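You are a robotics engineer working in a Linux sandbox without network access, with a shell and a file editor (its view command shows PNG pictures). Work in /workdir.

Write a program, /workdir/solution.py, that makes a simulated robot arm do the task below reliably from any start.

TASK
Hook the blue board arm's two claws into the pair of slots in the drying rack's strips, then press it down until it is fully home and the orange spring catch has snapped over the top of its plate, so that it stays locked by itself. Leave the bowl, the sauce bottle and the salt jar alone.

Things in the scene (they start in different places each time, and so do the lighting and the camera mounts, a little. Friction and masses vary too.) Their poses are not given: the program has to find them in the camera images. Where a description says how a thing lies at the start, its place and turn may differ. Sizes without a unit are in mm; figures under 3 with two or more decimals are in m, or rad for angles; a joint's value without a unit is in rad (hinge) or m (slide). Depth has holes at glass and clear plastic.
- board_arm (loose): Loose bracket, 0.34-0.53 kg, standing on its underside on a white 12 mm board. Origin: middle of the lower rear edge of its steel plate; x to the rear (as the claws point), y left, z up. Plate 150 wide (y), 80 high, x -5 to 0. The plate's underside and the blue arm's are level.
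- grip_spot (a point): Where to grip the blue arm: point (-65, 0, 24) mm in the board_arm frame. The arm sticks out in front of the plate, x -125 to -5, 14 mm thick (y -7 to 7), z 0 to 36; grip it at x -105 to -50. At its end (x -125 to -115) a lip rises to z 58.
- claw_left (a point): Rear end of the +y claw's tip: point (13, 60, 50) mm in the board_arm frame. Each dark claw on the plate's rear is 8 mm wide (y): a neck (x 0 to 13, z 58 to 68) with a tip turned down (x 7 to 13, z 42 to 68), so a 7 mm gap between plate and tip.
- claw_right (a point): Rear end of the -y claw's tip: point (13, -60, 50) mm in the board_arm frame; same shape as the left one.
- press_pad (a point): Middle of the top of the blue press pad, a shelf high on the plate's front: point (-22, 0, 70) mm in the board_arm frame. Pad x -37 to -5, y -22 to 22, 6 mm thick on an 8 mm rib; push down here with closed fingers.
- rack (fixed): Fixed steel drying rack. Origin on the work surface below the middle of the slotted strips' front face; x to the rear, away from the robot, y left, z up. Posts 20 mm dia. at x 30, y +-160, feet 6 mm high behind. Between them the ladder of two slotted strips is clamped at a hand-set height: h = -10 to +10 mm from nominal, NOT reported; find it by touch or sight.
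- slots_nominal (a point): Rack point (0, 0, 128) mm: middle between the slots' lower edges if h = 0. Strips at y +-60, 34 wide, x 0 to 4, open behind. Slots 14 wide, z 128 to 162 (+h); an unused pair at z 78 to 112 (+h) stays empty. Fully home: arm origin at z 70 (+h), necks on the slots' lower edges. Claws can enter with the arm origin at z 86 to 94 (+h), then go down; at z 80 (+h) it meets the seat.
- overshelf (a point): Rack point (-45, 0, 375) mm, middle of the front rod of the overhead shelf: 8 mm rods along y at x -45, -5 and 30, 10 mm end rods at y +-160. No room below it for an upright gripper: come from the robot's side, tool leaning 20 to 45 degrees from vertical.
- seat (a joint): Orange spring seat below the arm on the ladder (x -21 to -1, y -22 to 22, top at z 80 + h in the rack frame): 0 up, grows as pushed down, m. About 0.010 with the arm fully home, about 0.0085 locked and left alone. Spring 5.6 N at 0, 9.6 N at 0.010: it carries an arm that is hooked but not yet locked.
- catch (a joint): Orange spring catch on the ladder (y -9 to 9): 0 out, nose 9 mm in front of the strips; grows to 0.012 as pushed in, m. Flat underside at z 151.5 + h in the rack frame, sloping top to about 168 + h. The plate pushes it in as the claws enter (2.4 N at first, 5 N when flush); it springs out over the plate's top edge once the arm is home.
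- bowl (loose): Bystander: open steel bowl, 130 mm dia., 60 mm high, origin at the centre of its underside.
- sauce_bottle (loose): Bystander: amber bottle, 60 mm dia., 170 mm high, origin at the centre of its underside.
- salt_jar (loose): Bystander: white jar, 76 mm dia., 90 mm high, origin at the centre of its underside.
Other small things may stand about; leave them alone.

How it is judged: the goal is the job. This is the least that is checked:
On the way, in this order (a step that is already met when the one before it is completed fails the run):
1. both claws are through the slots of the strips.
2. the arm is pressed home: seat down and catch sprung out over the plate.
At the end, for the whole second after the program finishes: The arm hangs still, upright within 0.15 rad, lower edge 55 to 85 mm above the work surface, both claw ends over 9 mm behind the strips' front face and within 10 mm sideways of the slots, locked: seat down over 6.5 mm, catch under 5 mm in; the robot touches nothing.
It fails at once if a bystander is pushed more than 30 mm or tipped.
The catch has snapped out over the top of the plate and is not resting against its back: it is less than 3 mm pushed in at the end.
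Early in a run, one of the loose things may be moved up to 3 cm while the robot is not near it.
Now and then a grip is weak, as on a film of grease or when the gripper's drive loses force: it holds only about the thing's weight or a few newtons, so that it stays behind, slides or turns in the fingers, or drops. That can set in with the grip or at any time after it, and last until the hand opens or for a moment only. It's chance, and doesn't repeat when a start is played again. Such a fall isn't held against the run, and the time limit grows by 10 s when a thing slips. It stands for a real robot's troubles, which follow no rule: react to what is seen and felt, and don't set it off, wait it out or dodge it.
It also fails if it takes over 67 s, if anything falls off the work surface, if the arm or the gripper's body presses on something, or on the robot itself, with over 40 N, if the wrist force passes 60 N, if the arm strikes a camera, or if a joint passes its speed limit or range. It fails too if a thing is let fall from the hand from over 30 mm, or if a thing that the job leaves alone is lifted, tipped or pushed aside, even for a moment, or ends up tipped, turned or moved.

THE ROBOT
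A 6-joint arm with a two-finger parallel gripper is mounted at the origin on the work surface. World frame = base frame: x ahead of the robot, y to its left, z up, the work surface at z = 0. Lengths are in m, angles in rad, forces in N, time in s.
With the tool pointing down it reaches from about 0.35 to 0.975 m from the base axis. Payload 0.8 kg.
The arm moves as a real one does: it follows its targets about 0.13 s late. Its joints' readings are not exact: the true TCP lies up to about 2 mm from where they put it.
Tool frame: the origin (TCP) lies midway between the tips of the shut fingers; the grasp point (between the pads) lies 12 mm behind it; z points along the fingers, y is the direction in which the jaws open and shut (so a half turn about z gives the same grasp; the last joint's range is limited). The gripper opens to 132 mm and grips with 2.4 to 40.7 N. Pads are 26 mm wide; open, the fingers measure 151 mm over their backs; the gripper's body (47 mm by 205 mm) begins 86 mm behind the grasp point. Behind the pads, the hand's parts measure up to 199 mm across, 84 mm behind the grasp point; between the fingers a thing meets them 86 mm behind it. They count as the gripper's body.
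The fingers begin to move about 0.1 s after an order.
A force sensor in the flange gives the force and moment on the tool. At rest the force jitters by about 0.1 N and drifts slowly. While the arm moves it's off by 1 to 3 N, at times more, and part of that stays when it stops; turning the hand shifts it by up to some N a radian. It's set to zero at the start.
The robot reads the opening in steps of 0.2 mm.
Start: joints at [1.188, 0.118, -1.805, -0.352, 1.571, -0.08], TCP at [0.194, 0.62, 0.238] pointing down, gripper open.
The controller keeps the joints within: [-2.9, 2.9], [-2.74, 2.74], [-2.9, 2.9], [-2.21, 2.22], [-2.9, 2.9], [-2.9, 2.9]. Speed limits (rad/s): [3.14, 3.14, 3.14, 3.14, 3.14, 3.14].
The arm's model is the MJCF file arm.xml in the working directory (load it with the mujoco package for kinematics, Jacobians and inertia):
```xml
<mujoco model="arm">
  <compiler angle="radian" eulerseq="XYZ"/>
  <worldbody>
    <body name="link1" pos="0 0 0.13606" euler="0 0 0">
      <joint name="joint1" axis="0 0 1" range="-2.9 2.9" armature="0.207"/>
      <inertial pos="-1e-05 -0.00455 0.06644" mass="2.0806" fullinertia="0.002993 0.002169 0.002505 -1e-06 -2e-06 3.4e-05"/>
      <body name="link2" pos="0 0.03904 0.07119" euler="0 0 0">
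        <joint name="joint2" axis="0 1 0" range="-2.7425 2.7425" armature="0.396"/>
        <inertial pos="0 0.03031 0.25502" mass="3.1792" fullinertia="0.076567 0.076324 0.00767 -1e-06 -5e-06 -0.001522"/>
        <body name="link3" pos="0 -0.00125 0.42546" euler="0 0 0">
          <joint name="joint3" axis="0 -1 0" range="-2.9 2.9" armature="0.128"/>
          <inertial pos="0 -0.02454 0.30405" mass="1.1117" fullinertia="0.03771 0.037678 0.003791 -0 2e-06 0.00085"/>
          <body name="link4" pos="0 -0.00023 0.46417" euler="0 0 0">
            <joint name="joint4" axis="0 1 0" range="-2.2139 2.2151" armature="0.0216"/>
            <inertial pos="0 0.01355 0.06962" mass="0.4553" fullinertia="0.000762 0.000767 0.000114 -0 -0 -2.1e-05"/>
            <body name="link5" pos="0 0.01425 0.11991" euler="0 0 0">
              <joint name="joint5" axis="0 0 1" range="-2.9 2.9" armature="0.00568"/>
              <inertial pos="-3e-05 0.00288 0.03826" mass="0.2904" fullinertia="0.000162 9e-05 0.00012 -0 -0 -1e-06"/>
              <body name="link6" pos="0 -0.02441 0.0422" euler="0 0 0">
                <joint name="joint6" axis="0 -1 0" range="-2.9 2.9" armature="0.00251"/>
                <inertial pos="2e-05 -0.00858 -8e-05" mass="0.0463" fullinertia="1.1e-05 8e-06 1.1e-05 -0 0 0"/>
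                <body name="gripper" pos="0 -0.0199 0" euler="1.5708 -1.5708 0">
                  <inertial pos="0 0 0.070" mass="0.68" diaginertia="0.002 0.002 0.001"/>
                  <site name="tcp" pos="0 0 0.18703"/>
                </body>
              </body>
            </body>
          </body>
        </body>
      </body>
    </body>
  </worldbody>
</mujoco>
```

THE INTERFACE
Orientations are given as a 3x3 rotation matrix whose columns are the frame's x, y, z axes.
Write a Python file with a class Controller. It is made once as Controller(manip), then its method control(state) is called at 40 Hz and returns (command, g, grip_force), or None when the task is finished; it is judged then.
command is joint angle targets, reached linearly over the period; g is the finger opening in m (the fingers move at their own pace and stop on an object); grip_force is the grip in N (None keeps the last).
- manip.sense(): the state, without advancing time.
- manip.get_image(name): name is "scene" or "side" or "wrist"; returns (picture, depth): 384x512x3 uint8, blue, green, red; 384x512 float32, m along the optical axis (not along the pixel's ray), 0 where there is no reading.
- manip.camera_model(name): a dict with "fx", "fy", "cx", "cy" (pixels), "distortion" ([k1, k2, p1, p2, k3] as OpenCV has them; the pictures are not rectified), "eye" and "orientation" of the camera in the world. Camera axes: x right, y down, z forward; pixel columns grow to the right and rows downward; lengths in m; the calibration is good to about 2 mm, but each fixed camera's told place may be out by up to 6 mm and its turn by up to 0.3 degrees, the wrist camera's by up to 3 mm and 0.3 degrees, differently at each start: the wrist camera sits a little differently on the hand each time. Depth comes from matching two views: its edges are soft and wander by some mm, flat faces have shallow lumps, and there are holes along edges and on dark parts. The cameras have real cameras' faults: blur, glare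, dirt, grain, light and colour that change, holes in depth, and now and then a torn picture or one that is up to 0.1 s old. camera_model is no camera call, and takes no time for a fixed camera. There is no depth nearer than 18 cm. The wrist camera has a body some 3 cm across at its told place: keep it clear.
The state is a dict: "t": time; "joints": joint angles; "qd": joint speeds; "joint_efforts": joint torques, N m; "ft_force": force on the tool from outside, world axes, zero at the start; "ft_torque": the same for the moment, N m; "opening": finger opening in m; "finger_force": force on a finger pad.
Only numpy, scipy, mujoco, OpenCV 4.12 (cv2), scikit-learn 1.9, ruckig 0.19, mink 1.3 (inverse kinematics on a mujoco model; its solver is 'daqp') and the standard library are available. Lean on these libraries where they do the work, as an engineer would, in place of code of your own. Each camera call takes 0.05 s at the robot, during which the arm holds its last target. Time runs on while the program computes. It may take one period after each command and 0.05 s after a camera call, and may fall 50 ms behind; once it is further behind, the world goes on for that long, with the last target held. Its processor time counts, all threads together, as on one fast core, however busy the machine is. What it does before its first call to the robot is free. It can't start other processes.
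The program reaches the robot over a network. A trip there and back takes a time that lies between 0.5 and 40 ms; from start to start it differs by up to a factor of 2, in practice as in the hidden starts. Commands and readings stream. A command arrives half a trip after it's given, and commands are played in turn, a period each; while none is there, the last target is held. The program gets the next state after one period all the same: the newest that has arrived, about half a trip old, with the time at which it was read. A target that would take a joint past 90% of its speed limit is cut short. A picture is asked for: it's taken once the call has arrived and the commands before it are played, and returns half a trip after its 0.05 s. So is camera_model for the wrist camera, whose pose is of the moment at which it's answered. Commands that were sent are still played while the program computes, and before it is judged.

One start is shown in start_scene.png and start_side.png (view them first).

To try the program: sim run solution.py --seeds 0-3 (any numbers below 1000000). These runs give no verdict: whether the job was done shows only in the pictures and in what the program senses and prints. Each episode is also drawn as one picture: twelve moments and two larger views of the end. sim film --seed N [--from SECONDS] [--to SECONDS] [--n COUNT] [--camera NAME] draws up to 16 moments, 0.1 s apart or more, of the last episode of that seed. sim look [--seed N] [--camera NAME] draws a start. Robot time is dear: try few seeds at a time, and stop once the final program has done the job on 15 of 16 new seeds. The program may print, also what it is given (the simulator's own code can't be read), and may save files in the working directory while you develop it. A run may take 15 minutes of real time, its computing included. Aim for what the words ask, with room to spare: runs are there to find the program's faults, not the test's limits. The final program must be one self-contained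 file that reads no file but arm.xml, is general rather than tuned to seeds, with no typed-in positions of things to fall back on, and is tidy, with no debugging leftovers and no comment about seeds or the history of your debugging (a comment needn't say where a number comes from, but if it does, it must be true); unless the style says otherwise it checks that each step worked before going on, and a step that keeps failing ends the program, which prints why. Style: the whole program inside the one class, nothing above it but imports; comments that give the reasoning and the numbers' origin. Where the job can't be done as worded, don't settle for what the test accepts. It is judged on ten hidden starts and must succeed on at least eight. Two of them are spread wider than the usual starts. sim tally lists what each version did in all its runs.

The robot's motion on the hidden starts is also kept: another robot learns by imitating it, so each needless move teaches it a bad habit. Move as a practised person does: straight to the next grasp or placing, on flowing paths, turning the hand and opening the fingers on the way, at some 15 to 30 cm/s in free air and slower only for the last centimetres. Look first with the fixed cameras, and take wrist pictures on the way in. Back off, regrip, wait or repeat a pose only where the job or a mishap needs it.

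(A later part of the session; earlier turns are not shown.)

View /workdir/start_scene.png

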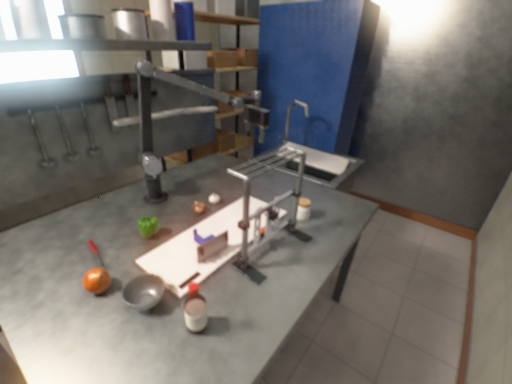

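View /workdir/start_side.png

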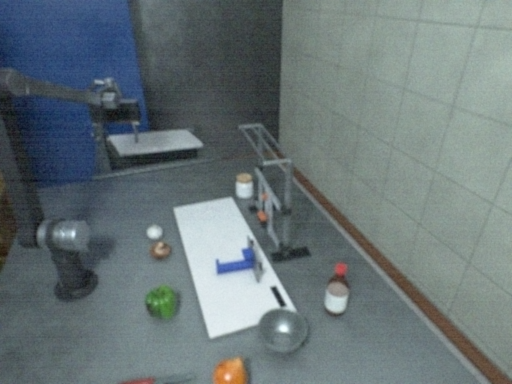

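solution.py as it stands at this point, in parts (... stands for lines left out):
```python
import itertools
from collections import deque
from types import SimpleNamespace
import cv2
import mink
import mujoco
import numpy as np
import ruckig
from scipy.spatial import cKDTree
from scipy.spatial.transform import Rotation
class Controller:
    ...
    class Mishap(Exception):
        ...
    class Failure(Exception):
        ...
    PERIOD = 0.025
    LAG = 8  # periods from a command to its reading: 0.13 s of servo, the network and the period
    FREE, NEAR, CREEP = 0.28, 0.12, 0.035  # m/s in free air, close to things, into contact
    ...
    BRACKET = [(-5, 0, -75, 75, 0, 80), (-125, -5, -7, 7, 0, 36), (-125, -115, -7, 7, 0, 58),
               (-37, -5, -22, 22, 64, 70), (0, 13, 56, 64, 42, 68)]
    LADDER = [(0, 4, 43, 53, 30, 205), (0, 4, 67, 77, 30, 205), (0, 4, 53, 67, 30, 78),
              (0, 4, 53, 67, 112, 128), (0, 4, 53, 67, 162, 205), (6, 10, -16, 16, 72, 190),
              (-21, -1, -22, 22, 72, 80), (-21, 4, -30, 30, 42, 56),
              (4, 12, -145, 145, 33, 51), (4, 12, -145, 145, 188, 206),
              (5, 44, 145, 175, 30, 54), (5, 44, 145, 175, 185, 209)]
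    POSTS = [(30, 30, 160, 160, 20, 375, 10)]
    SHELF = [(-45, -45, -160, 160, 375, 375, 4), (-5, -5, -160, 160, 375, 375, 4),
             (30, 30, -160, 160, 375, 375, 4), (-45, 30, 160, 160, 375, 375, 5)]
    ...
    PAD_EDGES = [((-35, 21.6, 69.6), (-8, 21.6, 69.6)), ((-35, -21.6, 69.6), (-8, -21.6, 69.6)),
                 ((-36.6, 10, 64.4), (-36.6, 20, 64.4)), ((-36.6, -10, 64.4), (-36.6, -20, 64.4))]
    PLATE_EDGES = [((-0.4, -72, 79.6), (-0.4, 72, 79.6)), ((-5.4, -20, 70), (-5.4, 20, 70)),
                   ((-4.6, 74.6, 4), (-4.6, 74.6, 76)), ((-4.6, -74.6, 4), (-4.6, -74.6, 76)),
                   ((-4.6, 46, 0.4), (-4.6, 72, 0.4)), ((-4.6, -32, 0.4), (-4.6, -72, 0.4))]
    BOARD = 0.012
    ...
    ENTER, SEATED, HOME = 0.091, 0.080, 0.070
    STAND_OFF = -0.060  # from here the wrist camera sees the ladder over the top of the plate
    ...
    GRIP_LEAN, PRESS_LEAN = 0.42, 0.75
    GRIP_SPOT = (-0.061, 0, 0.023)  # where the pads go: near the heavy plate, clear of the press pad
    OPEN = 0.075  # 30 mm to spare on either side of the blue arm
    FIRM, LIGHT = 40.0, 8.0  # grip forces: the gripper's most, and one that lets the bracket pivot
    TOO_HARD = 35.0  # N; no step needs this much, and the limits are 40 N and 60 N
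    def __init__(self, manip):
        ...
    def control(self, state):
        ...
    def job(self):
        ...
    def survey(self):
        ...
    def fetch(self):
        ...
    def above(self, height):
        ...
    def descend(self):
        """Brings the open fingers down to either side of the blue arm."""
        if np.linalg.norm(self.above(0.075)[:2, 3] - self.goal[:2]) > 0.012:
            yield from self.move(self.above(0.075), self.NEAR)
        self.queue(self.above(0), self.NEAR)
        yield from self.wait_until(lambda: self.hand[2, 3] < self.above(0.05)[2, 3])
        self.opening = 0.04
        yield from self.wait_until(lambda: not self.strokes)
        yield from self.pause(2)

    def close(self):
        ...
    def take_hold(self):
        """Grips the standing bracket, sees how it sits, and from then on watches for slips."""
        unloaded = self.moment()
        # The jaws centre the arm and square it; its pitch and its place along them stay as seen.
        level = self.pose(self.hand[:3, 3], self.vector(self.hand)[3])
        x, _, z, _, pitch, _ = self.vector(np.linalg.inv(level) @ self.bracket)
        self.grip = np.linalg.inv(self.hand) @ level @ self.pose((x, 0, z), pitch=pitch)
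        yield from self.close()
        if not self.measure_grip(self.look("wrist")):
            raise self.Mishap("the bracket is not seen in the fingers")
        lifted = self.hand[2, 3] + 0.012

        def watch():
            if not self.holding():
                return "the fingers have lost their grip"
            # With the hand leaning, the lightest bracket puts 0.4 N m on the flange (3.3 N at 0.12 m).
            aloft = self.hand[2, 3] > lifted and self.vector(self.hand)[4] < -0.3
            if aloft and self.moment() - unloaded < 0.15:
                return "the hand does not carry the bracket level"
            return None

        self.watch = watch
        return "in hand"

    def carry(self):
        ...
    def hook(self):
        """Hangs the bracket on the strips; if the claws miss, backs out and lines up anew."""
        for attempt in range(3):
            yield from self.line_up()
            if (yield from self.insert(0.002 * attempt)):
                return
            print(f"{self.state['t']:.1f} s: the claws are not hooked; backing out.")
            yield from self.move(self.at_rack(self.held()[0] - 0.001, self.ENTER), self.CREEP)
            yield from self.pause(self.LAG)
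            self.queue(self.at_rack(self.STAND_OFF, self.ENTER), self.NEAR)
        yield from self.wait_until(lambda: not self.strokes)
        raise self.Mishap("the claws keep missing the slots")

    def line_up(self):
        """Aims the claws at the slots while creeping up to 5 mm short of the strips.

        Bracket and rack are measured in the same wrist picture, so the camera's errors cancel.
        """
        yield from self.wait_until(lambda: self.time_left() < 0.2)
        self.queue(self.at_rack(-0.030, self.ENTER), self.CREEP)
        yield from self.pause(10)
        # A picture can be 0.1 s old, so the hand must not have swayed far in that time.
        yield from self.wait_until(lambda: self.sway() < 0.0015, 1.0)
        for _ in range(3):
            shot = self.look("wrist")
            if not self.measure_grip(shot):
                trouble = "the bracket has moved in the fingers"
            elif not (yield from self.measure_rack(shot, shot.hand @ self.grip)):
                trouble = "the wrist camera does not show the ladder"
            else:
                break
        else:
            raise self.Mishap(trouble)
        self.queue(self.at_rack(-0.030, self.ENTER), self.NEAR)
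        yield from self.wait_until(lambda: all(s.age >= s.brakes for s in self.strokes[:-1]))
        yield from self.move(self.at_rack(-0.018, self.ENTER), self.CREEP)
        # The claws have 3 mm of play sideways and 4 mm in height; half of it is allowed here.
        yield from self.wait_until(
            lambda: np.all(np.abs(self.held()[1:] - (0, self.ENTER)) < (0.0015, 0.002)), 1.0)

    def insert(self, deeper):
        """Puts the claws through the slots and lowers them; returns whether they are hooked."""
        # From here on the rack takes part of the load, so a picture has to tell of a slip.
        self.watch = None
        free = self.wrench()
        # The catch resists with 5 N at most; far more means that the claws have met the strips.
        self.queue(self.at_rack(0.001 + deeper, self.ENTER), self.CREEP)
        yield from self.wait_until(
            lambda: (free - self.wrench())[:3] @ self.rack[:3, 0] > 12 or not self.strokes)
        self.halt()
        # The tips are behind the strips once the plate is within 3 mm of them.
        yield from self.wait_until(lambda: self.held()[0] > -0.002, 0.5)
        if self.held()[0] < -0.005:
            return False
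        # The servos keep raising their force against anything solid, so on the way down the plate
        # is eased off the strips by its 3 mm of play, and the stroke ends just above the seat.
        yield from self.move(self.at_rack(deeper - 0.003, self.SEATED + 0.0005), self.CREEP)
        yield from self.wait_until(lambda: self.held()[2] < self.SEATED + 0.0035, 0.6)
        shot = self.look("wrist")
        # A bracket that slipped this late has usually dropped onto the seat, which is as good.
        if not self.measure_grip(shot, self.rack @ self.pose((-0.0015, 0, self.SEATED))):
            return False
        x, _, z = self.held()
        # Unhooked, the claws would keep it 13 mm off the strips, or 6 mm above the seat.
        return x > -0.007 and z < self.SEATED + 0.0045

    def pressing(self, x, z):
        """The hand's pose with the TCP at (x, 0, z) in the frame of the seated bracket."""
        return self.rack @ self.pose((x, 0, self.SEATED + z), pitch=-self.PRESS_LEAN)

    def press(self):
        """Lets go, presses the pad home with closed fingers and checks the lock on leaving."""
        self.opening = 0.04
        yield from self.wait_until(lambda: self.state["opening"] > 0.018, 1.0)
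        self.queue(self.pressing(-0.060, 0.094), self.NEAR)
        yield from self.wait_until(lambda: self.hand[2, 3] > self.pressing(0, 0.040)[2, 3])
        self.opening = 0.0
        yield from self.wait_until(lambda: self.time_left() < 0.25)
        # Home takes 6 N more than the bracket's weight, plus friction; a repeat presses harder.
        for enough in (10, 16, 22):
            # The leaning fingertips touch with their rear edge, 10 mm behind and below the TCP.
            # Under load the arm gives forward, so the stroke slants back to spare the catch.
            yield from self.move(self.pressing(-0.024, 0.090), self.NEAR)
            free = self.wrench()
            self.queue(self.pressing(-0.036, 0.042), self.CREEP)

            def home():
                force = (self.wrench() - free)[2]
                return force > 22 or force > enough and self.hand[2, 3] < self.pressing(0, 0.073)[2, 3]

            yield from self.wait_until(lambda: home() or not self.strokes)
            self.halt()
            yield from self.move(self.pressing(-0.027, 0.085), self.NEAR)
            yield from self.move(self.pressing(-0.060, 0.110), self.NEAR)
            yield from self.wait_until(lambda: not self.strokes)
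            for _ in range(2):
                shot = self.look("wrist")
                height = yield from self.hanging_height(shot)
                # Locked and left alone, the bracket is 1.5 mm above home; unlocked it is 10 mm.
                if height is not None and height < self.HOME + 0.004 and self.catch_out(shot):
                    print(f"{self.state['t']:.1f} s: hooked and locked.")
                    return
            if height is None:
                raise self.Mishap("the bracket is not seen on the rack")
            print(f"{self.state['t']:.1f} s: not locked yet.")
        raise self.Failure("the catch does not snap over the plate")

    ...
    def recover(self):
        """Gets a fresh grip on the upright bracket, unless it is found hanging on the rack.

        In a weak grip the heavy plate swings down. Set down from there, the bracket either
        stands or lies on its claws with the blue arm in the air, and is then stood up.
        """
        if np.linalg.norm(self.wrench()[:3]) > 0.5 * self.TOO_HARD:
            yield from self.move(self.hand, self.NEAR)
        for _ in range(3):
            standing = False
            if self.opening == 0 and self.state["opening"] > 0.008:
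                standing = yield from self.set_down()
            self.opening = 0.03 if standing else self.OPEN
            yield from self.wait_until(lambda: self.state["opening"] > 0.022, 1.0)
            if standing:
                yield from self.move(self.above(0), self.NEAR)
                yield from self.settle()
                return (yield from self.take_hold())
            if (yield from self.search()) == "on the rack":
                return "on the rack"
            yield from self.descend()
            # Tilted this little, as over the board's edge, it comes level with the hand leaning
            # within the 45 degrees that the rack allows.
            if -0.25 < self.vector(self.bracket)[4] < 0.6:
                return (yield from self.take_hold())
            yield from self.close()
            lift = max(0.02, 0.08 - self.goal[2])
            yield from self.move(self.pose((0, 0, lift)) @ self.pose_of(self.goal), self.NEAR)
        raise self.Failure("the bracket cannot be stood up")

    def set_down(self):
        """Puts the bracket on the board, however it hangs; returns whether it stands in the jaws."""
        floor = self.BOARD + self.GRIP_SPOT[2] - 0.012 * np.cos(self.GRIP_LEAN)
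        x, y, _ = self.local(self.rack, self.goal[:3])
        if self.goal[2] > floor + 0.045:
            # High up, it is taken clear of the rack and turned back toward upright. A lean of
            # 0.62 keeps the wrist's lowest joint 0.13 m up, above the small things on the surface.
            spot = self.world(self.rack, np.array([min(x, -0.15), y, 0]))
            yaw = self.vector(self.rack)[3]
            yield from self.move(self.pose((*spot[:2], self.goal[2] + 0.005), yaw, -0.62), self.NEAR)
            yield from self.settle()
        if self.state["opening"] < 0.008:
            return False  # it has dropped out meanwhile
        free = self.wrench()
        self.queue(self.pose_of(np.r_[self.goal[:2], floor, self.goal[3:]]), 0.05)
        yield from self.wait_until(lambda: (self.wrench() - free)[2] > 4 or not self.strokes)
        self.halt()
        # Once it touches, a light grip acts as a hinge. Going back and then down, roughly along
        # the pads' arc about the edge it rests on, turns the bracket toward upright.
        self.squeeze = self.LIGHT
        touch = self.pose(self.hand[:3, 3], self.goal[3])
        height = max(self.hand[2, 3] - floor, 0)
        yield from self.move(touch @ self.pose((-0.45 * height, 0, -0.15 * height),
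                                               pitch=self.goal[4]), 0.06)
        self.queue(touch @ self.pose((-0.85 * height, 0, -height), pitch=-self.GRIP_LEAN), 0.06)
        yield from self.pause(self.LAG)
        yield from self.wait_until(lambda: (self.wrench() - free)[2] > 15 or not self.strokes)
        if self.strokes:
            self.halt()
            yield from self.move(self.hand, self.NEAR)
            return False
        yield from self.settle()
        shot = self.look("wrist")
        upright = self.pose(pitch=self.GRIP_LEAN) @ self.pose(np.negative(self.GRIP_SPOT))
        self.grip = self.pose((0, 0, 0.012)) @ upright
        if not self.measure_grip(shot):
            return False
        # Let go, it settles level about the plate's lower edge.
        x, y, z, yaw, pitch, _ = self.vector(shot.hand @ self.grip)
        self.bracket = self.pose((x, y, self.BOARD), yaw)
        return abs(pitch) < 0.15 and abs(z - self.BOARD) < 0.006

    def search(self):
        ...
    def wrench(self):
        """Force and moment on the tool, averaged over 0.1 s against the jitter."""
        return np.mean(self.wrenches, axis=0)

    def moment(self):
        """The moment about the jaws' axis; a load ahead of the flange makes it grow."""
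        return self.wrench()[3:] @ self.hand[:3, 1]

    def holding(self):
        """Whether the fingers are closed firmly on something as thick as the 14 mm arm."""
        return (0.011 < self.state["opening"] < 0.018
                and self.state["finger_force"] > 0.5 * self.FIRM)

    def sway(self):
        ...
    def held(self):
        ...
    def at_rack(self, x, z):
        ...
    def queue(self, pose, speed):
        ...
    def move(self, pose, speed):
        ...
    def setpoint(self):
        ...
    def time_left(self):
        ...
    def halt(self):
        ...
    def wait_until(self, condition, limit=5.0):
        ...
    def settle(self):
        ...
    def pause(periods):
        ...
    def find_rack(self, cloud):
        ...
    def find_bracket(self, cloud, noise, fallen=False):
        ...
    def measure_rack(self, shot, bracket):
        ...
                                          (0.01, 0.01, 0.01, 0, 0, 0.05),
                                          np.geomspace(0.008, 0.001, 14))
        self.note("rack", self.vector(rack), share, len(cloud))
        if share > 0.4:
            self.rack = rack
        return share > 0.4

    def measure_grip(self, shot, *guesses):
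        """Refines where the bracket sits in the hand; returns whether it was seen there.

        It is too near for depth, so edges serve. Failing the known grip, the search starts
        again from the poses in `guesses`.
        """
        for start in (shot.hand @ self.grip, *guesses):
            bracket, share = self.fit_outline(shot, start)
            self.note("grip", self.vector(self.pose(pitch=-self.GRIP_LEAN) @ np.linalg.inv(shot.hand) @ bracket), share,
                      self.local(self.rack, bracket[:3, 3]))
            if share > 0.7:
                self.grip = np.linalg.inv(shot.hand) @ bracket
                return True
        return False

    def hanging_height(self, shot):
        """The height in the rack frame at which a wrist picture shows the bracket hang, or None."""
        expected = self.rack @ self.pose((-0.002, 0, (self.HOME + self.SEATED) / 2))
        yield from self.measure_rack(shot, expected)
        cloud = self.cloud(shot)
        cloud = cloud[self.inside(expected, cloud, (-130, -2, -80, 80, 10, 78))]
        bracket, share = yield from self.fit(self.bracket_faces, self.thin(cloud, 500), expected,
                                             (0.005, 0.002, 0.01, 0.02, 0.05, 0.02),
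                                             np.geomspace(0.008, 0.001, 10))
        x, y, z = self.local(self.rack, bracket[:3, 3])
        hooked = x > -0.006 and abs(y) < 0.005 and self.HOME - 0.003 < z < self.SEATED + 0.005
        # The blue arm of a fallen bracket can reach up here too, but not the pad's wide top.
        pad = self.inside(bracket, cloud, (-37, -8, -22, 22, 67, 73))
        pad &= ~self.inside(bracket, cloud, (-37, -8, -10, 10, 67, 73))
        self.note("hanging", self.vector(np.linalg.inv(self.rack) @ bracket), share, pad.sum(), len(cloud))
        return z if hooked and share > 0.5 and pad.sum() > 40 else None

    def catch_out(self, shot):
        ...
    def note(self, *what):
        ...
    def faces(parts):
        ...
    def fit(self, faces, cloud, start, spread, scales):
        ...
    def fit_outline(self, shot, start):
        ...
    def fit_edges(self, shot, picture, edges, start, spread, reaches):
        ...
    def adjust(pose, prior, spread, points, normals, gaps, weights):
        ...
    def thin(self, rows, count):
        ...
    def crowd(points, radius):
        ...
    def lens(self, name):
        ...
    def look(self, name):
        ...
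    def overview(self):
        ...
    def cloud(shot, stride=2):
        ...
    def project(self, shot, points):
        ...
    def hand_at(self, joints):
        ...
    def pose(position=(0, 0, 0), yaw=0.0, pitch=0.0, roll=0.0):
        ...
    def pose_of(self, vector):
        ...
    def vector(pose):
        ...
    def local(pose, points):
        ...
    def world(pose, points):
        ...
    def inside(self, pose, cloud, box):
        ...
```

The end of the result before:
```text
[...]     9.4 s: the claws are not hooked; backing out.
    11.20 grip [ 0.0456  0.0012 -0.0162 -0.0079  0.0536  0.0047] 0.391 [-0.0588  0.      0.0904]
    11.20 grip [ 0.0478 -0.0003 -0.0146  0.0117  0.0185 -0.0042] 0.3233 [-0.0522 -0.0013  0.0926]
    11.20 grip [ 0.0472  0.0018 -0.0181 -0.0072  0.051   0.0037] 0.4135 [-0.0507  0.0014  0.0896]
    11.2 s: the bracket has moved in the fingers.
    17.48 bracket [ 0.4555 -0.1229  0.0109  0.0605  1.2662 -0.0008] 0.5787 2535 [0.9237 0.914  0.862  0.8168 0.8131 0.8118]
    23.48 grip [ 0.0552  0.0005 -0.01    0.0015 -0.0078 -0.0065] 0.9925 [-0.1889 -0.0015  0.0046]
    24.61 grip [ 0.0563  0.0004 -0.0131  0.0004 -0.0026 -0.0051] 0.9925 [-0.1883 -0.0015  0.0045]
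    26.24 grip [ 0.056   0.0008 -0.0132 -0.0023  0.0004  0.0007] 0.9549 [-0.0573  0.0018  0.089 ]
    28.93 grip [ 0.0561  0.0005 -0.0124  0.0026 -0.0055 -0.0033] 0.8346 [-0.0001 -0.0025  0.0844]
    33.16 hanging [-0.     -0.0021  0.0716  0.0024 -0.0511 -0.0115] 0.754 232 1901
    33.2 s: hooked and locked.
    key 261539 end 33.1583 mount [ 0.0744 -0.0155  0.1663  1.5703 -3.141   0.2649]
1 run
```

```bash
cd /workdir; python - <<'E'
s=open('solution.py').read()
def rep(a,b):
    global s
    assert s.count(a)==1,a
    s=s.replace(a,b)
def between(a,b,new):
    global s
    i=s.index(a);j=s.index(b,i);s=s[:i]+new+s[j:]
rep("self.held()[2] < self.SEATED + 0.0035, 0.6)","self.held()[2] < self.SEATED + 0.002, 0.45)")
rep("z < self.SEATED + 0.0045","z < self.SEATED + 0.005")
between('            yield from self.move(self.at_rack(self.held()[0] - 0.001','        yield from self.wait_until(lambda: not self.strokes)\n        raise','''            if not (yield from self.back_out()):
                print(f"{self.state['t']:.1f} s: the claws hold against a pull, so they are hooked.")
                return
''')
rep('''    def pressing(self''','''    def back_out(self):
        """Lifts the claws and draws them out gently; returns whether they came free."""
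        yield from self.move(self.at_rack(self.held()[0] - 0.001, self.ENTER), self.CREEP)
        yield from self.pause(self.LAG)
        self.queue(self.at_rack(-0.025, self.ENTER), self.CREEP)
        # The first 5 N of the change are only the catch's push going away.
        if (yield from self.feel(self.rack[:3, 0], 20)):
            yield from self.move(self.hand, self.NEAR)
            yield from self.settle()
            return False
        self.queue(self.at_rack(self.STAND_OFF, self.ENTER), self.NEAR)
        return True

    def pressing(self''')
between("        free = self.wrench()\n        # The catch resists","        # The tips are behind",'''        # The catch resists with 5 N at most; far more means that the claws have met the strips.
        self.queue(self.at_rack(0.001 + deeper, self.ENTER), self.CREEP)
        yield from self.feel(-self.rack[:3, 0], 12)
''')
rep('''    def holding(self):''','''    def feel(self, direction, force):
        """Lets the strokes run, but halts and returns True if `force` more is felt along `direction`."""
        before = self.wrench()
        while self.strokes:
            if (self.wrench() - before)[:3] @ direction > force:
                self.halt()
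                return True
            yield
        return False

    def holding(self):''')
between("        free = self.wrench()\n        self.queue(self.pose_of(np.r_","        upright = self.pose(pitch",'''        free = self.wrench()
        self.queue(self.pose_of(np.r_[self.goal[:2], floor, self.goal[3:]]), 0.05)
        yield from self.feel((0, 0, 1), 4)
        height = self.hand[2, 3] - floor
        if height > 0.004:
            # Once it touches, a light grip acts as a hinge. Going back and then down, roughly along
            # the pads' arc about the edge it rests on, turns the bracket toward upright.
            self.squeeze = self.LIGHT
            touch = self.pose(self.hand[:3, 3], self.goal[3])
            yield from self.move(
                touch @ self.pose((-0.45 * height, 0, -0.15 * height), pitch=self.goal[4]), 0.06)
            self.queue(touch @ self.pose((-0.85 * height, 0, -height), pitch=-self.GRIP_LEAN), 0.06)
            yield from self.pause(self.LAG)
            # If it turns no further, it lies on its claws and the fingers press on it.
            if (yield from self.feel((0, 0, 1), 15 - (self.wrench() - free)[2])):
                yield from self.move(self.hand, self.NEAR)
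                return False
            yield from self.settle()
''')
rep('''        if not self.measure_grip(shot):
            return False
        # Let go''','''        if not self.measure_grip():
            return False
        # Let go''')
rep("self.vector(shot.hand @ self.grip)","self.vector(self.hand @ self.grip)")
rep('''if not self.measure_grip(self.look("wrist")):''','''if not self.measure_grip():''')
between('''        for _ in range(3):
            shot = self.look("wrist")
            if not self.measure_grip(shot):''',"        self.queue(self.at_rack(-0.030, self.ENTER), self.NEAR)",'''        for _ in range(3):
            shot = self.measure_grip()
            if not shot:
                raise self.Mishap("the bracket has moved in the fingers")
            if (yield from self.measure_rack(shot, shot.hand @ self.grip)):
                break
        else:
            raise self.Mishap("the wrist camera does not show the ladder")
''')
rep('''        shot = self.look("wrist")
        # A bracket that slipped this late has usually dropped onto the seat, which is as good.
        if not self.measure_grip(shot, self.rack''','''        # A bracket that slipped this late may have dropped onto the seat, which is as good.
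        if not self.measure_grip(self.rack''')
between("    def measure_grip(","    def hanging_height",'''    def measure_grip(self, *guesses):
        """Looks where the bracket sits in the hand; returns the picture, or None if it is not there.

        It is too near for depth, so edges serve. Failing the known grip, the poses in `guesses`
        are tried, and then a second picture in case the first was torn.
        """
        for _ in range(2):
            shot = self.look("wrist")
            for start in (shot.hand @ self.grip, *guesses):
                bracket, share = self.fit_outline(shot, start)
                self.note("grip", self.vector(self.pose(pitch=-self.GRIP_LEAN) @ np.linalg.inv(shot.hand) @ bracket), share, self.local(self.rack, bracket[:3, 3]))
                # Measured: a true fit matches over 80 % of the outline, a false one about half at most.
                if share > 0.7:
                    self.grip = np.linalg.inv(shot.hand) @ bracket
                    return shot
        return None

''')
open('solution.py','w').write(s)
E
cat > dev/inj2.py <<'E'
Log=Controller
class Controller(Log):
    n=0;k=0;j=0
    def measure_rack(s,*a):
        r=yield from super().measure_rack(*a)
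        s.n+=1
        if s.n==1: s.rack=s.rack@s.pose((0,.006,0));s.note('RACK OFF 6mm')
        return r
    def pressing(s,x,z):
        if z==0.042:
            s.k+=1
            if s.k==1: s.note('SHORT PRESS');return super().pressing(-.027,.072)
        return super().pressing(x,z)
E
python dev/mk.py dev/inj2.py;  sim run dev/run.py --seeds 23; cat solution.py
```

```text
seed 23: ran (22.65 s, 0.07 s of it while the program computed)
  peaks (forces smoothed over 0.04 s; joint_speed as a share of its limit): {'wrist_N': 21.65, 'joint_speed': 0.32}
  printed:
    0.38 coarse rack [ 0.6848 -0.0425 -0.0068 -0.157   0.      0.    ] 0.614
    0.45 bracket [ 0.5764  0.0709  0.01    0.2399  0.     -0.    ] 0.514 703 [0.543  0.5425 0.4102 0.2738 0.2265 0.2243]
    3.57 bracket [ 0.5921  0.0486  0.0143  0.2069  0.     -0.    ] 0.6722 1987 [0.9259 0.923  0.8517 0.5583 0.5075 0.5051]
    5.22 grip [ 0.0557  0.0009 -0.0114 -0.0014  0.0046 -0.0005] 0.9624 [-0.106   0.0754  0.0198]
    7.26 grip [ 0.0553  0.0007 -0.0107  0.0004  0.0082 -0.0018] 0.8271 [-0.0345 -0.0017  0.0914]
    7.58 rack [ 0.6857 -0.0421 -0.0037 -0.1564 -0.      0.    ] 0.754 1860
    7.58 RACK OFF 6mm
    9.3 s: the claws are not hooked; backing out.
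    11.16 grip [ 0.0556  0.0006 -0.0086 -0.0003 -0.0257  0.0001] 0.9474 [-0.0571 -0.0009  0.0934]
    11.48 rack [ 0.6855 -0.0419 -0.0037 -0.1551 -0.     -0.    ] 0.6907 4243
    14.11 grip [ 0.0556  0.0012 -0.0085 -0.0016 -0.0278  0.0094] 0.9023 [-0.0001  0.003   0.0817]
    15.55 SHORT PRESS
    17.54 rack [ 0.6845 -0.0421 -0.0043 -0.1579  0.     -0.    ] 0.6764 7524
    17.57 hanging [-0.0001  0.0022  0.0799  0.001  -0.0639 -0.0121] 0.7861 266 1529
    17.88 rack [ 0.6848 -0.0425 -0.0043 -0.158   0.     -0.    ] 0.6587 7496
    17.91 hanging [-0.      0.0021  0.0798  0.0012 -0.0642 -0.0064] 0.7446 280 1568
    17.9 s: not locked yet.
    21.28 rack [ 0.6845 -0.0415 -0.0039 -0.1562  0.     -0.    ] 0.645 7602
    21.31 hanging [-0.0001  0.0009  0.0716  0.0004 -0.0474  0.0038] 0.7721 241 1872
    21.31 nose 737 -0.0088
    21.3 s: hooked and locked.
    key 286358 end 21.3083 mount [ 0.0744 -0.0155  0.1662  1.5703 -3.1409  0.2652]
seed 23 drawn, picture: /workdir/pics/film_30_23.png
1 run
import itertools
from collections import deque
from types import SimpleNamespace

import cv2
import mink
import mujoco
import numpy as np
import ruckig
from scipy.spatial import cKDTree
from scipy.spatial.transform import Rotation


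class Controller:
    """Hooks the board arm ("bracket" below) into the rack and presses it home.

    The job is one generator, `job`, that yields once per control period. Poses are 4x4 matrices.
    The rack's pose includes the ladder's height h. The hand frame is the tool frame turned half
    a turn about x, so that it is level when the tool points down and its pitch is minus the lean.
    """

    class Mishap(Exception):
        """The bracket is not where the hand meant it to be; it has to be picked up afresh."""

    class Failure(Exception):
        """A step keeps failing; the program ends."""

    PERIOD = 0.025
    LAG = 8  # periods from a command to its reading: 0.13 s of servo, the network and the period
    FREE, NEAR, CREEP = 0.28, 0.12, 0.035  # m/s in free air, close to things, into contact

    # Shapes in mm, as (x0, x1, y0, y1, z0, z1) boxes; a seventh number makes a rod of that radius.
    # Parts wholly at y > 0 have a twin at -y. Sizes are the task's, but for the ladder's rails,
    # clamps, middle strip, seat housing and strip ends, which were measured in depth pictures.
    BRACKET = [(-5, 0, -75, 75, 0, 80), (-125, -5, -7, 7, 0, 36), (-125, -115, -7, 7, 0, 58),
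               (-37, -5, -22, 22, 64, 70), (0, 13, 56, 64, 42, 68)]
    LADDER = [(0, 4, 43, 53, 30, 205), (0, 4, 67, 77, 30, 205), (0, 4, 53, 67, 30, 78),
              (0, 4, 53, 67, 112, 128), (0, 4, 53, 67, 162, 205), (6, 10, -16, 16, 72, 190),
              (-21, -1, -22, 22, 72, 80), (-21, 4, -30, 30, 42, 56),
              (4, 12, -145, 145, 33, 51), (4, 12, -145, 145, 188, 206),
              (5, 44, 145, 175, 30, 54), (5, 44, 145, 175, 185, 209)]
    POSTS = [(30, 30, 160, 160, 20, 375, 10)]
    SHELF = [(-45, -45, -160, 160, 375, 375, 4), (-5, -5, -160, 160, 375, 375, 4),
             (30, 30, -160, 160, 375, 375, 4), (-45, 30, 160, 160, 375, 375, 5)]
    # The bracket's edges that the wrist camera sees, as pairs of ends in mm. They are drawn in by
    # 0.4 mm because the real ones look rounded.
    PAD_EDGES = [((-35, 21.6, 69.6), (-8, 21.6, 69.6)), ((-35, -21.6, 69.6), (-8, -21.6, 69.6)),
                 ((-36.6, 10, 64.4), (-36.6, 20, 64.4)), ((-36.6, -10, 64.4), (-36.6, -20, 64.4))]
    PLATE_EDGES = [((-0.4, -72, 79.6), (-0.4, 72, 79.6)), ((-5.4, -20, 70), (-5.4, 20, 70)),
                   ((-4.6, 74.6, 4), (-4.6, 74.6, 76)), ((-4.6, -74.6, 4), (-4.6, -74.6, 76)),
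                   ((-4.6, 46, 0.4), (-4.6, 72, 0.4)), ((-4.6, -32, 0.4), (-4.6, -72, 0.4))]

    BOARD = 0.012
    # Heights of the bracket's origin in the rack frame. The claws enter from 86 to 94 mm; the aim
    # is 1 mm above the middle because the arm sags nearly 3 mm as the plate pushes the catch in.
    ENTER, SEATED, HOME = 0.091, 0.080, 0.070
    STAND_OFF = -0.060  # from here the wrist camera sees the ladder over the top of the plate
    # The grip leans little (24 degrees) to keep the elbow inside its range near the base. The
    # press leans much (43 degrees) because the wrist camera then stays clear of the shelf's rod.
    GRIP_LEAN, PRESS_LEAN = 0.42, 0.75
    GRIP_SPOT = (-0.061, 0, 0.023)  # where the pads go: near the heavy plate, clear of the press pad
    OPEN = 0.075  # 30 mm to spare on either side of the blue arm
    FIRM, LIGHT = 40.0, 8.0  # grip forces: the gripper's most, and one that lets the bracket pivot
    TOO_HARD = 35.0  # N; no step needs this much, and the limits are 40 N and 60 N

    def __init__(self, manip):
        self.manip = manip
        model = mujoco.MjModel.from_xml_path("arm.xml")
        self.solver = mink.Configuration(model)
        self.reader = mink.Configuration(model)
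        self.reach = mink.FrameTask("tcp", "site", position_cost=1.0, orientation_cost=0.3)
        # 2.5 rad/s leaves a fifth of the joints' speed limit to spare.
        speeds = {model.joint(i).name: 2.5 for i in range(model.njnt)}
        self.limits = [mink.ConfigurationLimit(model, min_distance_from_limits=0.01),
                       mink.VelocityLimit(model, speeds)]
        self.flip = np.diag([1.0, -1.0, -1.0, 1.0])
        self.bracket_faces = self.faces(self.BRACKET)
        self.ladder_faces = self.faces(self.LADDER + self.POSTS)
        self.frame_faces = self.faces(self.SHELF + self.POSTS)
        self.random = np.random.default_rng(0)
        self.wrenches = deque(maxlen=4)
        self.track = deque(maxlen=5)
        self.strokes = []
        self.watch = None
        self.goal = self.state = self.hand = self.mount = None
        self.rack = self.bracket = self.grip = None
        self.opening, self.squeeze = 0.132, self.FIRM
        self.strained = False
        self.lenses = {}
        self.script = self.job()

    def control(self, state):
        self.state = state
        self.hand = self.hand_at(state["joints"])
        self.wrenches.append(np.r_[state["ft_force"], state["ft_torque"]])
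        self.track.append(self.hand[:3, 3])
        if self.goal is None:
            self.goal = self.vector(self.hand)
            self.solver.update(state["joints"])
        trouble = self.watch and self.watch()
        was_strained, self.strained = self.strained, np.linalg.norm(self.wrench()[:3]) > self.TOO_HARD
        if self.strained and not was_strained:
            trouble = "the hand has run into something"
        try:
            self.script.throw(self.Mishap(trouble)) if trouble else next(self.script)
        except StopIteration:
            return None
        except self.Failure as why:
            print(f"Giving up: {why}.")
            return None
        for stroke in self.strokes:
            stroke.age += self.PERIOD
        self.strokes = [s for s in self.strokes if s.age < s.profile.duration]
        self.reach.set_target(mink.SE3.from_matrix(self.pose_of(self.setpoint()) @ self.flip))
        for _ in range(2):
            speed = mink.solve_ik(self.solver, [self.reach], self.PERIOD / 2, "daqp",
                                  damping=1e-6, limits=self.limits)
            self.solver.integrate_inplace(speed, self.PERIOD / 2)
        return self.solver.q.copy(), self.opening, self.squeeze

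    # ------------------------------------------------------------------ the job

    def job(self):
        yield from self.survey()
        take = self.fetch
        for _ in range(6):
            try:
                if (yield from take()) == "in hand":
                    yield from self.carry()
                    yield from self.hook()
                yield from self.press()
                return
            except self.Mishap as why:
                print(f"{self.state['t']:.1f} s: {why}.")
                self.watch, take = None, self.recover
                self.halt()
        raise self.Failure("six tries have all gone wrong")

    def survey(self):
        """Finds the rack and the bracket to within some mm with the fixed cameras."""
        for name in ("scene", "side", "wrist"):
            self.lenses[name] = self.lens(name)
        for _ in range(4):
            cloud = self.overview()
            self.rack = yield from self.find_rack(cloud)
            if self.rack is not None and (yield from self.find_bracket(cloud, 0.005)):
                return
        raise self.Failure("the fixed cameras do not show both the rack and the bracket")

    def fetch(self):
        """Comes down on the blue arm, looking again on the way in case it was moved, and grips."""
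        self.opening = self.OPEN
        yield from self.move(self.above(0.16), self.FREE)
        # The picture is taken once the hand goes straight down: a late one then errs only in
        # height, which the board gives anyway. At 75 mm the fingertips still clear the arm's lip.
        self.queue(self.above(0.075), self.NEAR)
        yield from self.wait_until(lambda: len(self.strokes) <= 1)
        yield from self.pause(4)
        if not (yield from self.find_bracket(self.cloud(self.look("wrist")), 0.001)):
            raise self.Mishap("the bracket is not where the fixed cameras saw it")
        self.bracket[2, 3] = self.BOARD
        yield from self.descend()
        return (yield from self.take_hold())

    def above(self, height):
        """The hand's pose `height` above its grasp; it stands more upright on a toppled bracket."""
        _, _, _, yaw, pitch, _ = self.vector(self.bracket)
        lean = np.interp(height, (0, 0.12), (max(self.GRIP_LEAN - pitch, 0), self.GRIP_LEAN))
        pads = self.pose(self.world(self.bracket, np.array(self.GRIP_SPOT)), yaw)
        # Starting a little further back keeps the fingers away from the press pad.
        return pads @ self.pose((-0.1 * height, 0, height), pitch=-lean) @ self.pose((0, 0, -0.012))

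    def descend(self):
        """Brings the open fingers down to either side of the blue arm."""
        if np.linalg.norm(self.above(0.075)[:2, 3] - self.goal[:2]) > 0.012:
            yield from self.move(self.above(0.075), self.NEAR)
        self.queue(self.above(0), self.NEAR)
        yield from self.wait_until(lambda: self.hand[2, 3] < self.above(0.05)[2, 3])
        self.opening = 0.04
        yield from self.wait_until(lambda: not self.strokes)
        yield from self.pause(2)

    def close(self):
        self.opening, self.squeeze = 0.0, self.FIRM
        yield from self.wait_until(lambda: self.state["finger_force"] > 0.75 * self.FIRM, 0.7)
        if not self.holding():
            raise self.Mishap("the fingers did not close firmly on the blue arm")

    def take_hold(self):
        """Grips the standing bracket, sees how it sits, and from then on watches for slips."""
        unloaded = self.moment()
        # The jaws centre the arm and square it; its pitch and its place along them stay as seen.
        level = self.pose(self.hand[:3, 3], self.vector(self.hand)[3])
        x, _, z, _, pitch, _ = self.vector(np.linalg.inv(level) @ self.bracket)
        self.grip = np.linalg.inv(self.hand) @ level @ self.pose((x, 0, z), pitch=pitch)
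        yield from self.close()
        if not self.measure_grip():
            raise self.Mishap("the bracket is not seen in the fingers")
        lifted = self.hand[2, 3] + 0.012

        def watch():
            if not self.holding():
                return "the fingers have lost their grip"
            # With the hand leaning, the lightest bracket puts 0.4 N m on the flange (3.3 N at 0.12 m).
            aloft = self.hand[2, 3] > lifted and self.vector(self.hand)[4] < -0.3
            if aloft and self.moment() - unloaded < 0.15:
                return "the hand does not carry the bracket level"
            return None

        self.watch = watch
        return "in hand"

    def carry(self):
        """Lifts the bracket and swings it in front of the slots."""
        bracket = self.hand @ self.grip
        corners = np.array([(0.013, y, z) for y in (-0.075, 0.075) for z in (0, 0.08)])
        nearest = self.local(self.rack, self.world(bracket, corners))[:, 0].max()
        # The seat juts out 21 mm; a bracket that stands close is drawn back as it is lifted.
        lift = np.array([0, 0, 0.03]) - self.rack[:3, 0] * max(0.0, nearest + 0.04)
        yield from self.move(self.pose(lift) @ self.pose_of(self.goal), self.NEAR)
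        self.queue(self.at_rack(self.STAND_OFF, self.ENTER), self.FREE)

    def hook(self):
        """Hangs the bracket on the strips; if the claws miss, backs out and lines up anew."""
        for attempt in range(3):
            yield from self.line_up()
            if (yield from self.insert(0.002 * attempt)):
                return
            print(f"{self.state['t']:.1f} s: the claws are not hooked; backing out.")
            if not (yield from self.back_out()):
                print(f"{self.state['t']:.1f} s: the claws hold against a pull, so they are hooked.")
                return
        yield from self.wait_until(lambda: not self.strokes)
        raise self.Mishap("the claws keep missing the slots")

    def line_up(self):
        """Aims the claws at the slots while creeping up to 5 mm short of the strips.

        Bracket and rack are measured in the same wrist picture, so the camera's errors cancel.
        """
        yield from self.wait_until(lambda: self.time_left() < 0.2)
        self.queue(self.at_rack(-0.030, self.ENTER), self.CREEP)
        yield from self.pause(10)
        # A picture can be 0.1 s old, so the hand must not have swayed far in that time.
        yield from self.wait_until(lambda: self.sway() < 0.0015, 1.0)
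        for _ in range(3):
            shot = self.measure_grip()
            if not shot:
                raise self.Mishap("the bracket has moved in the fingers")
            if (yield from self.measure_rack(shot, shot.hand @ self.grip)):
                break
        else:
            raise self.Mishap("the wrist camera does not show the ladder")
        self.queue(self.at_rack(-0.030, self.ENTER), self.NEAR)
        yield from self.wait_until(lambda: all(s.age >= s.brakes for s in self.strokes[:-1]))
< truncated lines 283-598 >
....01, noise, 10))))
        bracket = max(refined, key=lambda result: result[1])[0]
        cloud = cloud[self.inside(bracket, cloud, (-140, 28, -90, 90, -10, 95))]
        bracket, share = yield from self.fit(self.bracket_faces, self.thin(cloud, 500), bracket,
                                             (0.02, 0.02, 0.02, tilt, tilt, 0.3), (noise,) * 3)
        self.note("bracket", self.vector(bracket), share, len(cloud), np.sort([t[1] for t in tries])[::-1][:6])
        # The jaws close level, so they can take the blue arm only if its sides are near upright.
        found = share > 0.25 and len(cloud) > 100 and abs(bracket[2, 1]) < 0.3
        if found:
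            self.bracket = bracket
        return found

    def measure_rack(self, shot, bracket):
        """Refines the rack's pose from a wrist picture; returns whether the ladder was seen."""
        yield
        cloud = self.cloud(shot)
        cloud = cloud[self.inside(self.rack, cloud, (-30, 55, -190, 190, 25, 300))]
        cloud = cloud[~self.inside(bracket, cloud, (-130, 3, -80, 80, -5, 90))]
        if len(cloud) < 500:
            return False
        yield
        rack, share = yield from self.fit(self.ladder_faces, self.thin(cloud, 700), self.rack,
                                          (0.01, 0.01, 0.01, 0, 0, 0.05),
                                          np.geomspace(0.008, 0.001, 14))
        self.note("rack", self.vector(rack), share, len(cloud))
        if share > 0.4:
            self.rack = rack
        return share > 0.4

    def measure_grip(self, *guesses):
        """Looks where the bracket sits in the hand; returns the picture, or None if it is not there.

        It is too near for depth, so edges serve. Failing the known grip, the poses in `guesses`
        are tried, and then a second picture in case the first was torn.
        """
        for _ in range(2):
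            shot = self.look("wrist")
            for start in (shot.hand @ self.grip, *guesses):
                bracket, share = self.fit_outline(shot, start)
                self.note("grip", self.vector(self.pose(pitch=-self.GRIP_LEAN) @ np.linalg.inv(shot.hand) @ bracket), share, self.local(self.rack, bracket[:3, 3]))
                # Measured: a true fit matches over 80 % of the outline, a false one about half at most.
                if share > 0.7:
                    self.grip = np.linalg.inv(shot.hand) @ bracket
                    return shot
        return None

    def hanging_height(self, shot):
        """The height in the rack frame at which a wrist picture shows the bracket hang, or None."""
        expected = self.rack @ self.pose((-0.002, 0, (self.HOME + self.SEATED) / 2))
        yield from self.measure_rack(shot, expected)
        cloud = self.cloud(shot)
        cloud = cloud[self.inside(expected, cloud, (-130, -2, -80, 80, 10, 78))]
        bracket, share = yield from self.fit(self.bracket_faces, self.thin(cloud, 500), expected,
                                             (0.005, 0.002, 0.01, 0.02, 0.05, 0.02),
                                             np.geomspace(0.008, 0.001, 10))
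        x, y, z = self.local(self.rack, bracket[:3, 3])
        hooked = x > -0.006 and abs(y) < 0.005 and self.HOME - 0.003 < z < self.SEATED + 0.005
        # The blue arm of a fallen bracket can reach up here too, but not the pad's wide top.
        pad = self.inside(bracket, cloud, (-37, -8, -22, 22, 67, 73))
        pad &= ~self.inside(bracket, cloud, (-37, -8, -10, 10, 67, 73))
        self.note("hanging", self.vector(np.linalg.inv(self.rack) @ bracket), share, pad.sum(), len(cloud))
        return z if hooked and share > 0.5 and pad.sum() > 40 else None

    def catch_out(self, shot):
        """Whether the orange nose is within 3 mm of its full 9 mm in front of the strips."""
        cloud = self.cloud(shot, 1)
        cloud = cloud[cloud[:, 8] > 1.3 * cloud[:, 6]]
        cloud = cloud[self.inside(self.rack, cloud, (-14, 6, -8, 8, 153, 170))]
        self.note("nose", len(cloud), len(cloud) and np.percentile(self.local(self.rack, cloud[:, :3])[:, 0], 5))
        return len(cloud) > 20 and np.percentile(self.local(self.rack, cloud[:, :3])[:, 0], 5) < -0.006

    def note(self, *what):
        pass

    # ------------------------------------------------------------------ fitting shapes

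    @staticmethod
    def faces(parts):
        """Rows of (low corner, high corner, outward normal, radius), one per flat face or rod."""
        parts = parts + [(*p[:2], -p[3], -p[2], *p[4:]) for p in parts if p[2] > 0]
        rows = []
        for part in parts:
            box = np.reshape(part[:6], (3, 2)) / 1000
            if len(part) == 7:
                rows.append([*box.T.ravel(), 0, 0, 0, part[6] / 1000])
                continue
            for axis, side in itertools.product(range(3), range(2)):
                face = box.copy()
                face[axis] = box[axis, side]
                rows.append([*face.T.ravel(), *np.eye(3)[axis] * (2 * side - 1), 0])
        return np.array(rows, np.float32)

    def fit(self, faces, cloud, start, spread, scales):
        """Lays a shape onto points; returns its pose and the share of the points that it explains.

        Points are matched only to surfaces that face their camera, or a 4 mm strip could be
        fitted by its back. Matches further off than the shrinking `scales` count for little.
        """
        if len(cloud) == 0:
            return start, 0.0
        pose, work = start, 0
        for scale in scales:
            points = self.local(pose, cloud[:, :3]).astype(np.float32)
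            view = (cloud[:, 3:6] @ pose[:3, :3]).astype(np.float32)
            facing = view @ faces[:, 6:9].T >= 0
            shown, facing = faces[facing.any(axis=0)], facing[:, facing.any(axis=0)]
            off = points[:, None] - np.clip(points[:, None], shown[:, :3], shown[:, 3:6])
            length = np.sqrt(np.einsum("ijk,ijk->ij", off, off)) + 1e-9
            near_side = np.clip(1 + 3 * np.einsum("ijk,ik->ij", off, view) / length, -1, 1)
            gaps = length - shown[:, 9] * near_side
            best = np.arange(len(points)), np.where(facing, np.abs(gaps), 1).argmin(axis=1)
            weights = 1 / (1 + (gaps[best] / scale) ** 2) ** 2
            pose = self.adjust(pose, start, spread, points, off[best] / length[best][:, None],
                               gaps[best], weights / scale ** 2)
            # 100 000 point-face pairs take about half a period; the motion must not wait.
            work += gaps.size
            if work > 100_000:
                work = 0
                yield
        return pose, weights.mean()

    def fit_outline(self, shot, start):
        """Lays the bracket's outline onto a picture; returns its pose and the share matched."""
        # The square root evens out the contrast of edges in shade and in glare.
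        colour = cv2.GaussianBlur(np.sqrt(shot.picture.astype(np.float32) + 10), (0, 0), 0.8)
        blue = colour[..., 0] - np.maximum(colour[..., 1], colour[..., 2])
        # Steel edges are easily taken for each other, so the pad is found first, by its colour.
        pose, _ = self.fit_edges(shot, 2 * blue, self.PAD_EDGES, start, (0.02, 0.02, 0.01, 0, 0, 0),
                                 (30, 15, 6))
        return self.fit_edges(shot, colour, self.PAD_EDGES + self.PLATE_EDGES, pose,
                              (0.003, 0.003, 0.003, 0.01, 0.05, 0.01), (8, 7, 5, 4, 3, 3))

    def fit_edges(self, shot, picture, edges, start, spread, reaches):
        """Pulls `edges` onto steps in `picture`, searched for within the shrinking pixel `reaches`."""
        ends = np.array(edges) / 1000
        spans = ends[:, 1] - ends[:, 0]
        lengths = np.linalg.norm(spans, axis=1)
        counts = (lengths / 0.004).astype(int) + 2
        points = np.vstack([np.linspace(a, b, count) for (a, b), count in zip(ends, counts)])
        along = np.repeat(spans / lengths[:, None], counts, axis=0)
        pose = start
        for reach in reaches:
            rays = points - self.local(pose, shot.camera[:3, 3])
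            across = np.cross(rays, along)
            across /= np.linalg.norm(across, axis=1, keepdims=True)
            pixel = np.linalg.norm(rays, axis=1) / shot.lens.matrix[0, 0]
            at, beside, ahead = (self.project(shot, self.world(pose, points + pixel[:, None] * d))
                                 for d in (0, across, along))
            # Each point's profile across its edge is averaged over 6 pixels along it.
            steps = np.arange(-reach - 2, reach + 3)
            line = at[:, None] + (beside - at)[:, None] * steps[:, None]
            profile = np.mean([cv2.remap(picture, (line + t * (ahead - at)[:, None]).astype("f4"),
                                         None, cv2.INTER_LINEAR, borderMode=cv2.BORDER_REPLICATE)
                               for t in (-3, -1.5, 0, 1.5, 3)], axis=0)
            slope = np.linalg.norm(np.atleast_3d(profile[:, 2:] - profile[:, :-2]), axis=2)
            left, middle, right, steps = slope[:, :-2], slope[:, 1:-1], slope[:, 2:], steps[2:-2]
            # Strong, near peaks of the slope are preferred; a parabola gives the part of a pixel.
            peaks = (middle > left) & (middle >= right) & (middle > 0.35)
            merit = peaks * np.minimum(middle, 2) * np.exp(-(steps / reach) ** 2 / 2)
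            best = np.arange(len(points)), merit.argmax(axis=1)
            bend = np.minimum(left - 2 * middle + right, -1e-6)
            off = peaks[best] * (steps[best[1]] + (left - right)[best] / bend[best] / 2)
            weights = peaks[best] / (1 + (2 * off / reach) ** 2) ** 2
            pose = self.adjust(pose, start, spread, points, across, off * pixel,
                               weights / (pixel * reach / 2) ** 2)
        return pose, np.mean(peaks[best] & (np.abs(off) < 2))

    @staticmethod
    def adjust(pose, prior, spread, points, normals, gaps, weights):
        """One Gauss-Newton step that moves `points` of a shape by `gaps` along `normals`.

        `spread` says how far the pose may stray from `prior` along and about its own x, y, z.
        """
        jacobian = np.c_[normals, np.cross(points, normals)]
        back = np.linalg.inv(pose) @ prior
        back = np.r_[back[:3, 3], Rotation.from_matrix(back[:3, :3]).as_rotvec()]
        stiffness = 1 / np.maximum(spread, 1e-6) ** 2
        step = np.linalg.solve((jacobian.T * weights) @ jacobian + np.diag(stiffness),
                               (jacobian.T * weights) @ gaps + stiffness * back)
        change = np.eye(4)
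        change[:3, :3], change[:3, 3] = Rotation.from_rotvec(step[3:]).as_matrix(), step[:3]
        return pose @ change

    def thin(self, rows, count):
        return rows[self.random.permutation(len(rows))[:count]]

    @staticmethod
    def crowd(points, radius):
        """Indices of the largest group of points within `radius` of one of them."""
        tree = cKDTree(points)
        counts = tree.query_ball_point(points, radius, return_length=True)
        return tree.query_ball_point(points[counts.argmax()], radius)

    # ------------------------------------------------------------------ cameras

    def lens(self, name):
        """A camera's optics and its pose: in the world, or in the hand for the wrist camera."""
        told = self.manip.camera_model(name)
        pose = np.eye(4)
        pose[:3, :3], pose[:3, 3] = told["orientation"], told["eye"]
        if name == "wrist":
            pose = np.linalg.inv(self.hand_at(self.manip.sense()["joints"])) @ pose
        matrix = np.array([[told["fx"], 0, told["cx"]], [0, told["fy"], told["cy"]], [0, 0, 1]])
        distortion = np.asarray(told["distortion"], float)
        x, y = cv2.initInverseRectificationMap(matrix, distortion, None, np.eye(3), (512, 384),
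                                               cv2.CV_32FC1)
        return SimpleNamespace(pose=pose, matrix=matrix, distortion=distortion,
                               rays=np.dstack([x, y, np.ones_like(x)]))

    def look(self, name):
        picture, depth = self.manip.get_image(name)
        state = self.manip.sense()
        # The picture was taken as the call's 0.05 s began, and the arm has moved on since.
        hand = self.hand_at(state["joints"] - 0.05 * state["qd"])
        lens = self.lenses[name]
        return SimpleNamespace(picture=picture, depth=depth, lens=lens, hand=hand,
                               camera=hand @ lens.pose if name == "wrist" else lens.pose)

    def overview(self):
        """Both fixed cameras' points ahead of the robot and within its reach."""
        cloud = np.vstack([self.cloud(self.look(name), 1) for name in ("scene", "side")])
        distance = np.hypot(cloud[:, 0], cloud[:, 1])
        return cloud[(distance > 0.3) & (distance < 1.0) & (cloud[:, 0] > np.abs(cloud[:, 1]))
                     & (cloud[:, 2] > -0.02)]

    @staticmethod
    def cloud(shot, stride=2):
        """Rows of (world point, unit vector to the camera, blue, green, red), one per reading."""
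        depth = shot.depth[::stride, ::stride]
        valid = (depth > 0) & (depth < 2.0)
        rays = shot.lens.rays[::stride, ::stride][valid] @ shot.camera[:3, :3].T
        return np.c_[shot.camera[:3, 3] + rays * depth[valid][:, None],
                     -rays / np.linalg.norm(rays, axis=1, keepdims=True),
                     shot.picture[::stride, ::stride][valid]]

    def project(self, shot, points):
        return cv2.projectPoints(self.local(shot.camera, points), np.zeros(3), np.zeros(3),
                                 shot.lens.matrix, shot.lens.distortion)[0][:, 0]

    # ------------------------------------------------------------------ frames

    def hand_at(self, joints):
        self.reader.update(joints)
        return self.reader.get_transform_frame_to_world("tcp", "site").as_matrix() @ self.flip

    @staticmethod
    def pose(position=(0, 0, 0), yaw=0.0, pitch=0.0, roll=0.0):
        pose = np.eye(4)
        pose[:3, :3] = Rotation.from_euler("ZXY", (yaw, roll, pitch)).as_matrix()
        pose[:3, 3] = position
        return pose

    def pose_of(self, vector):
        return self.pose(vector[:3], *vector[3:])

    @staticmethod
    def vector(pose):
        """A pose as (x, y, z, yaw, pitch, roll). Pitch is applied last, so it may pass 90 degrees."""
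        yaw, roll, pitch = Rotation.from_matrix(pose[:3, :3]).as_euler("ZXY")
        return np.r_[pose[:3, 3], yaw, pitch, roll]

    @staticmethod
    def local(pose, points):
        return (points - pose[:3, 3]) @ pose[:3, :3]

    @staticmethod
    def world(pose, points):
        return points @ pose[:3, :3].T + pose[:3, 3]

    def inside(self, pose, cloud, box):
        """Which points lie in a box, given in mm in the frame `pose`."""
        points = self.local(pose, cloud[:, :3]) * 1000
        return np.all((points > box[::2]) & (points < box[1::2]), axis=1)
```

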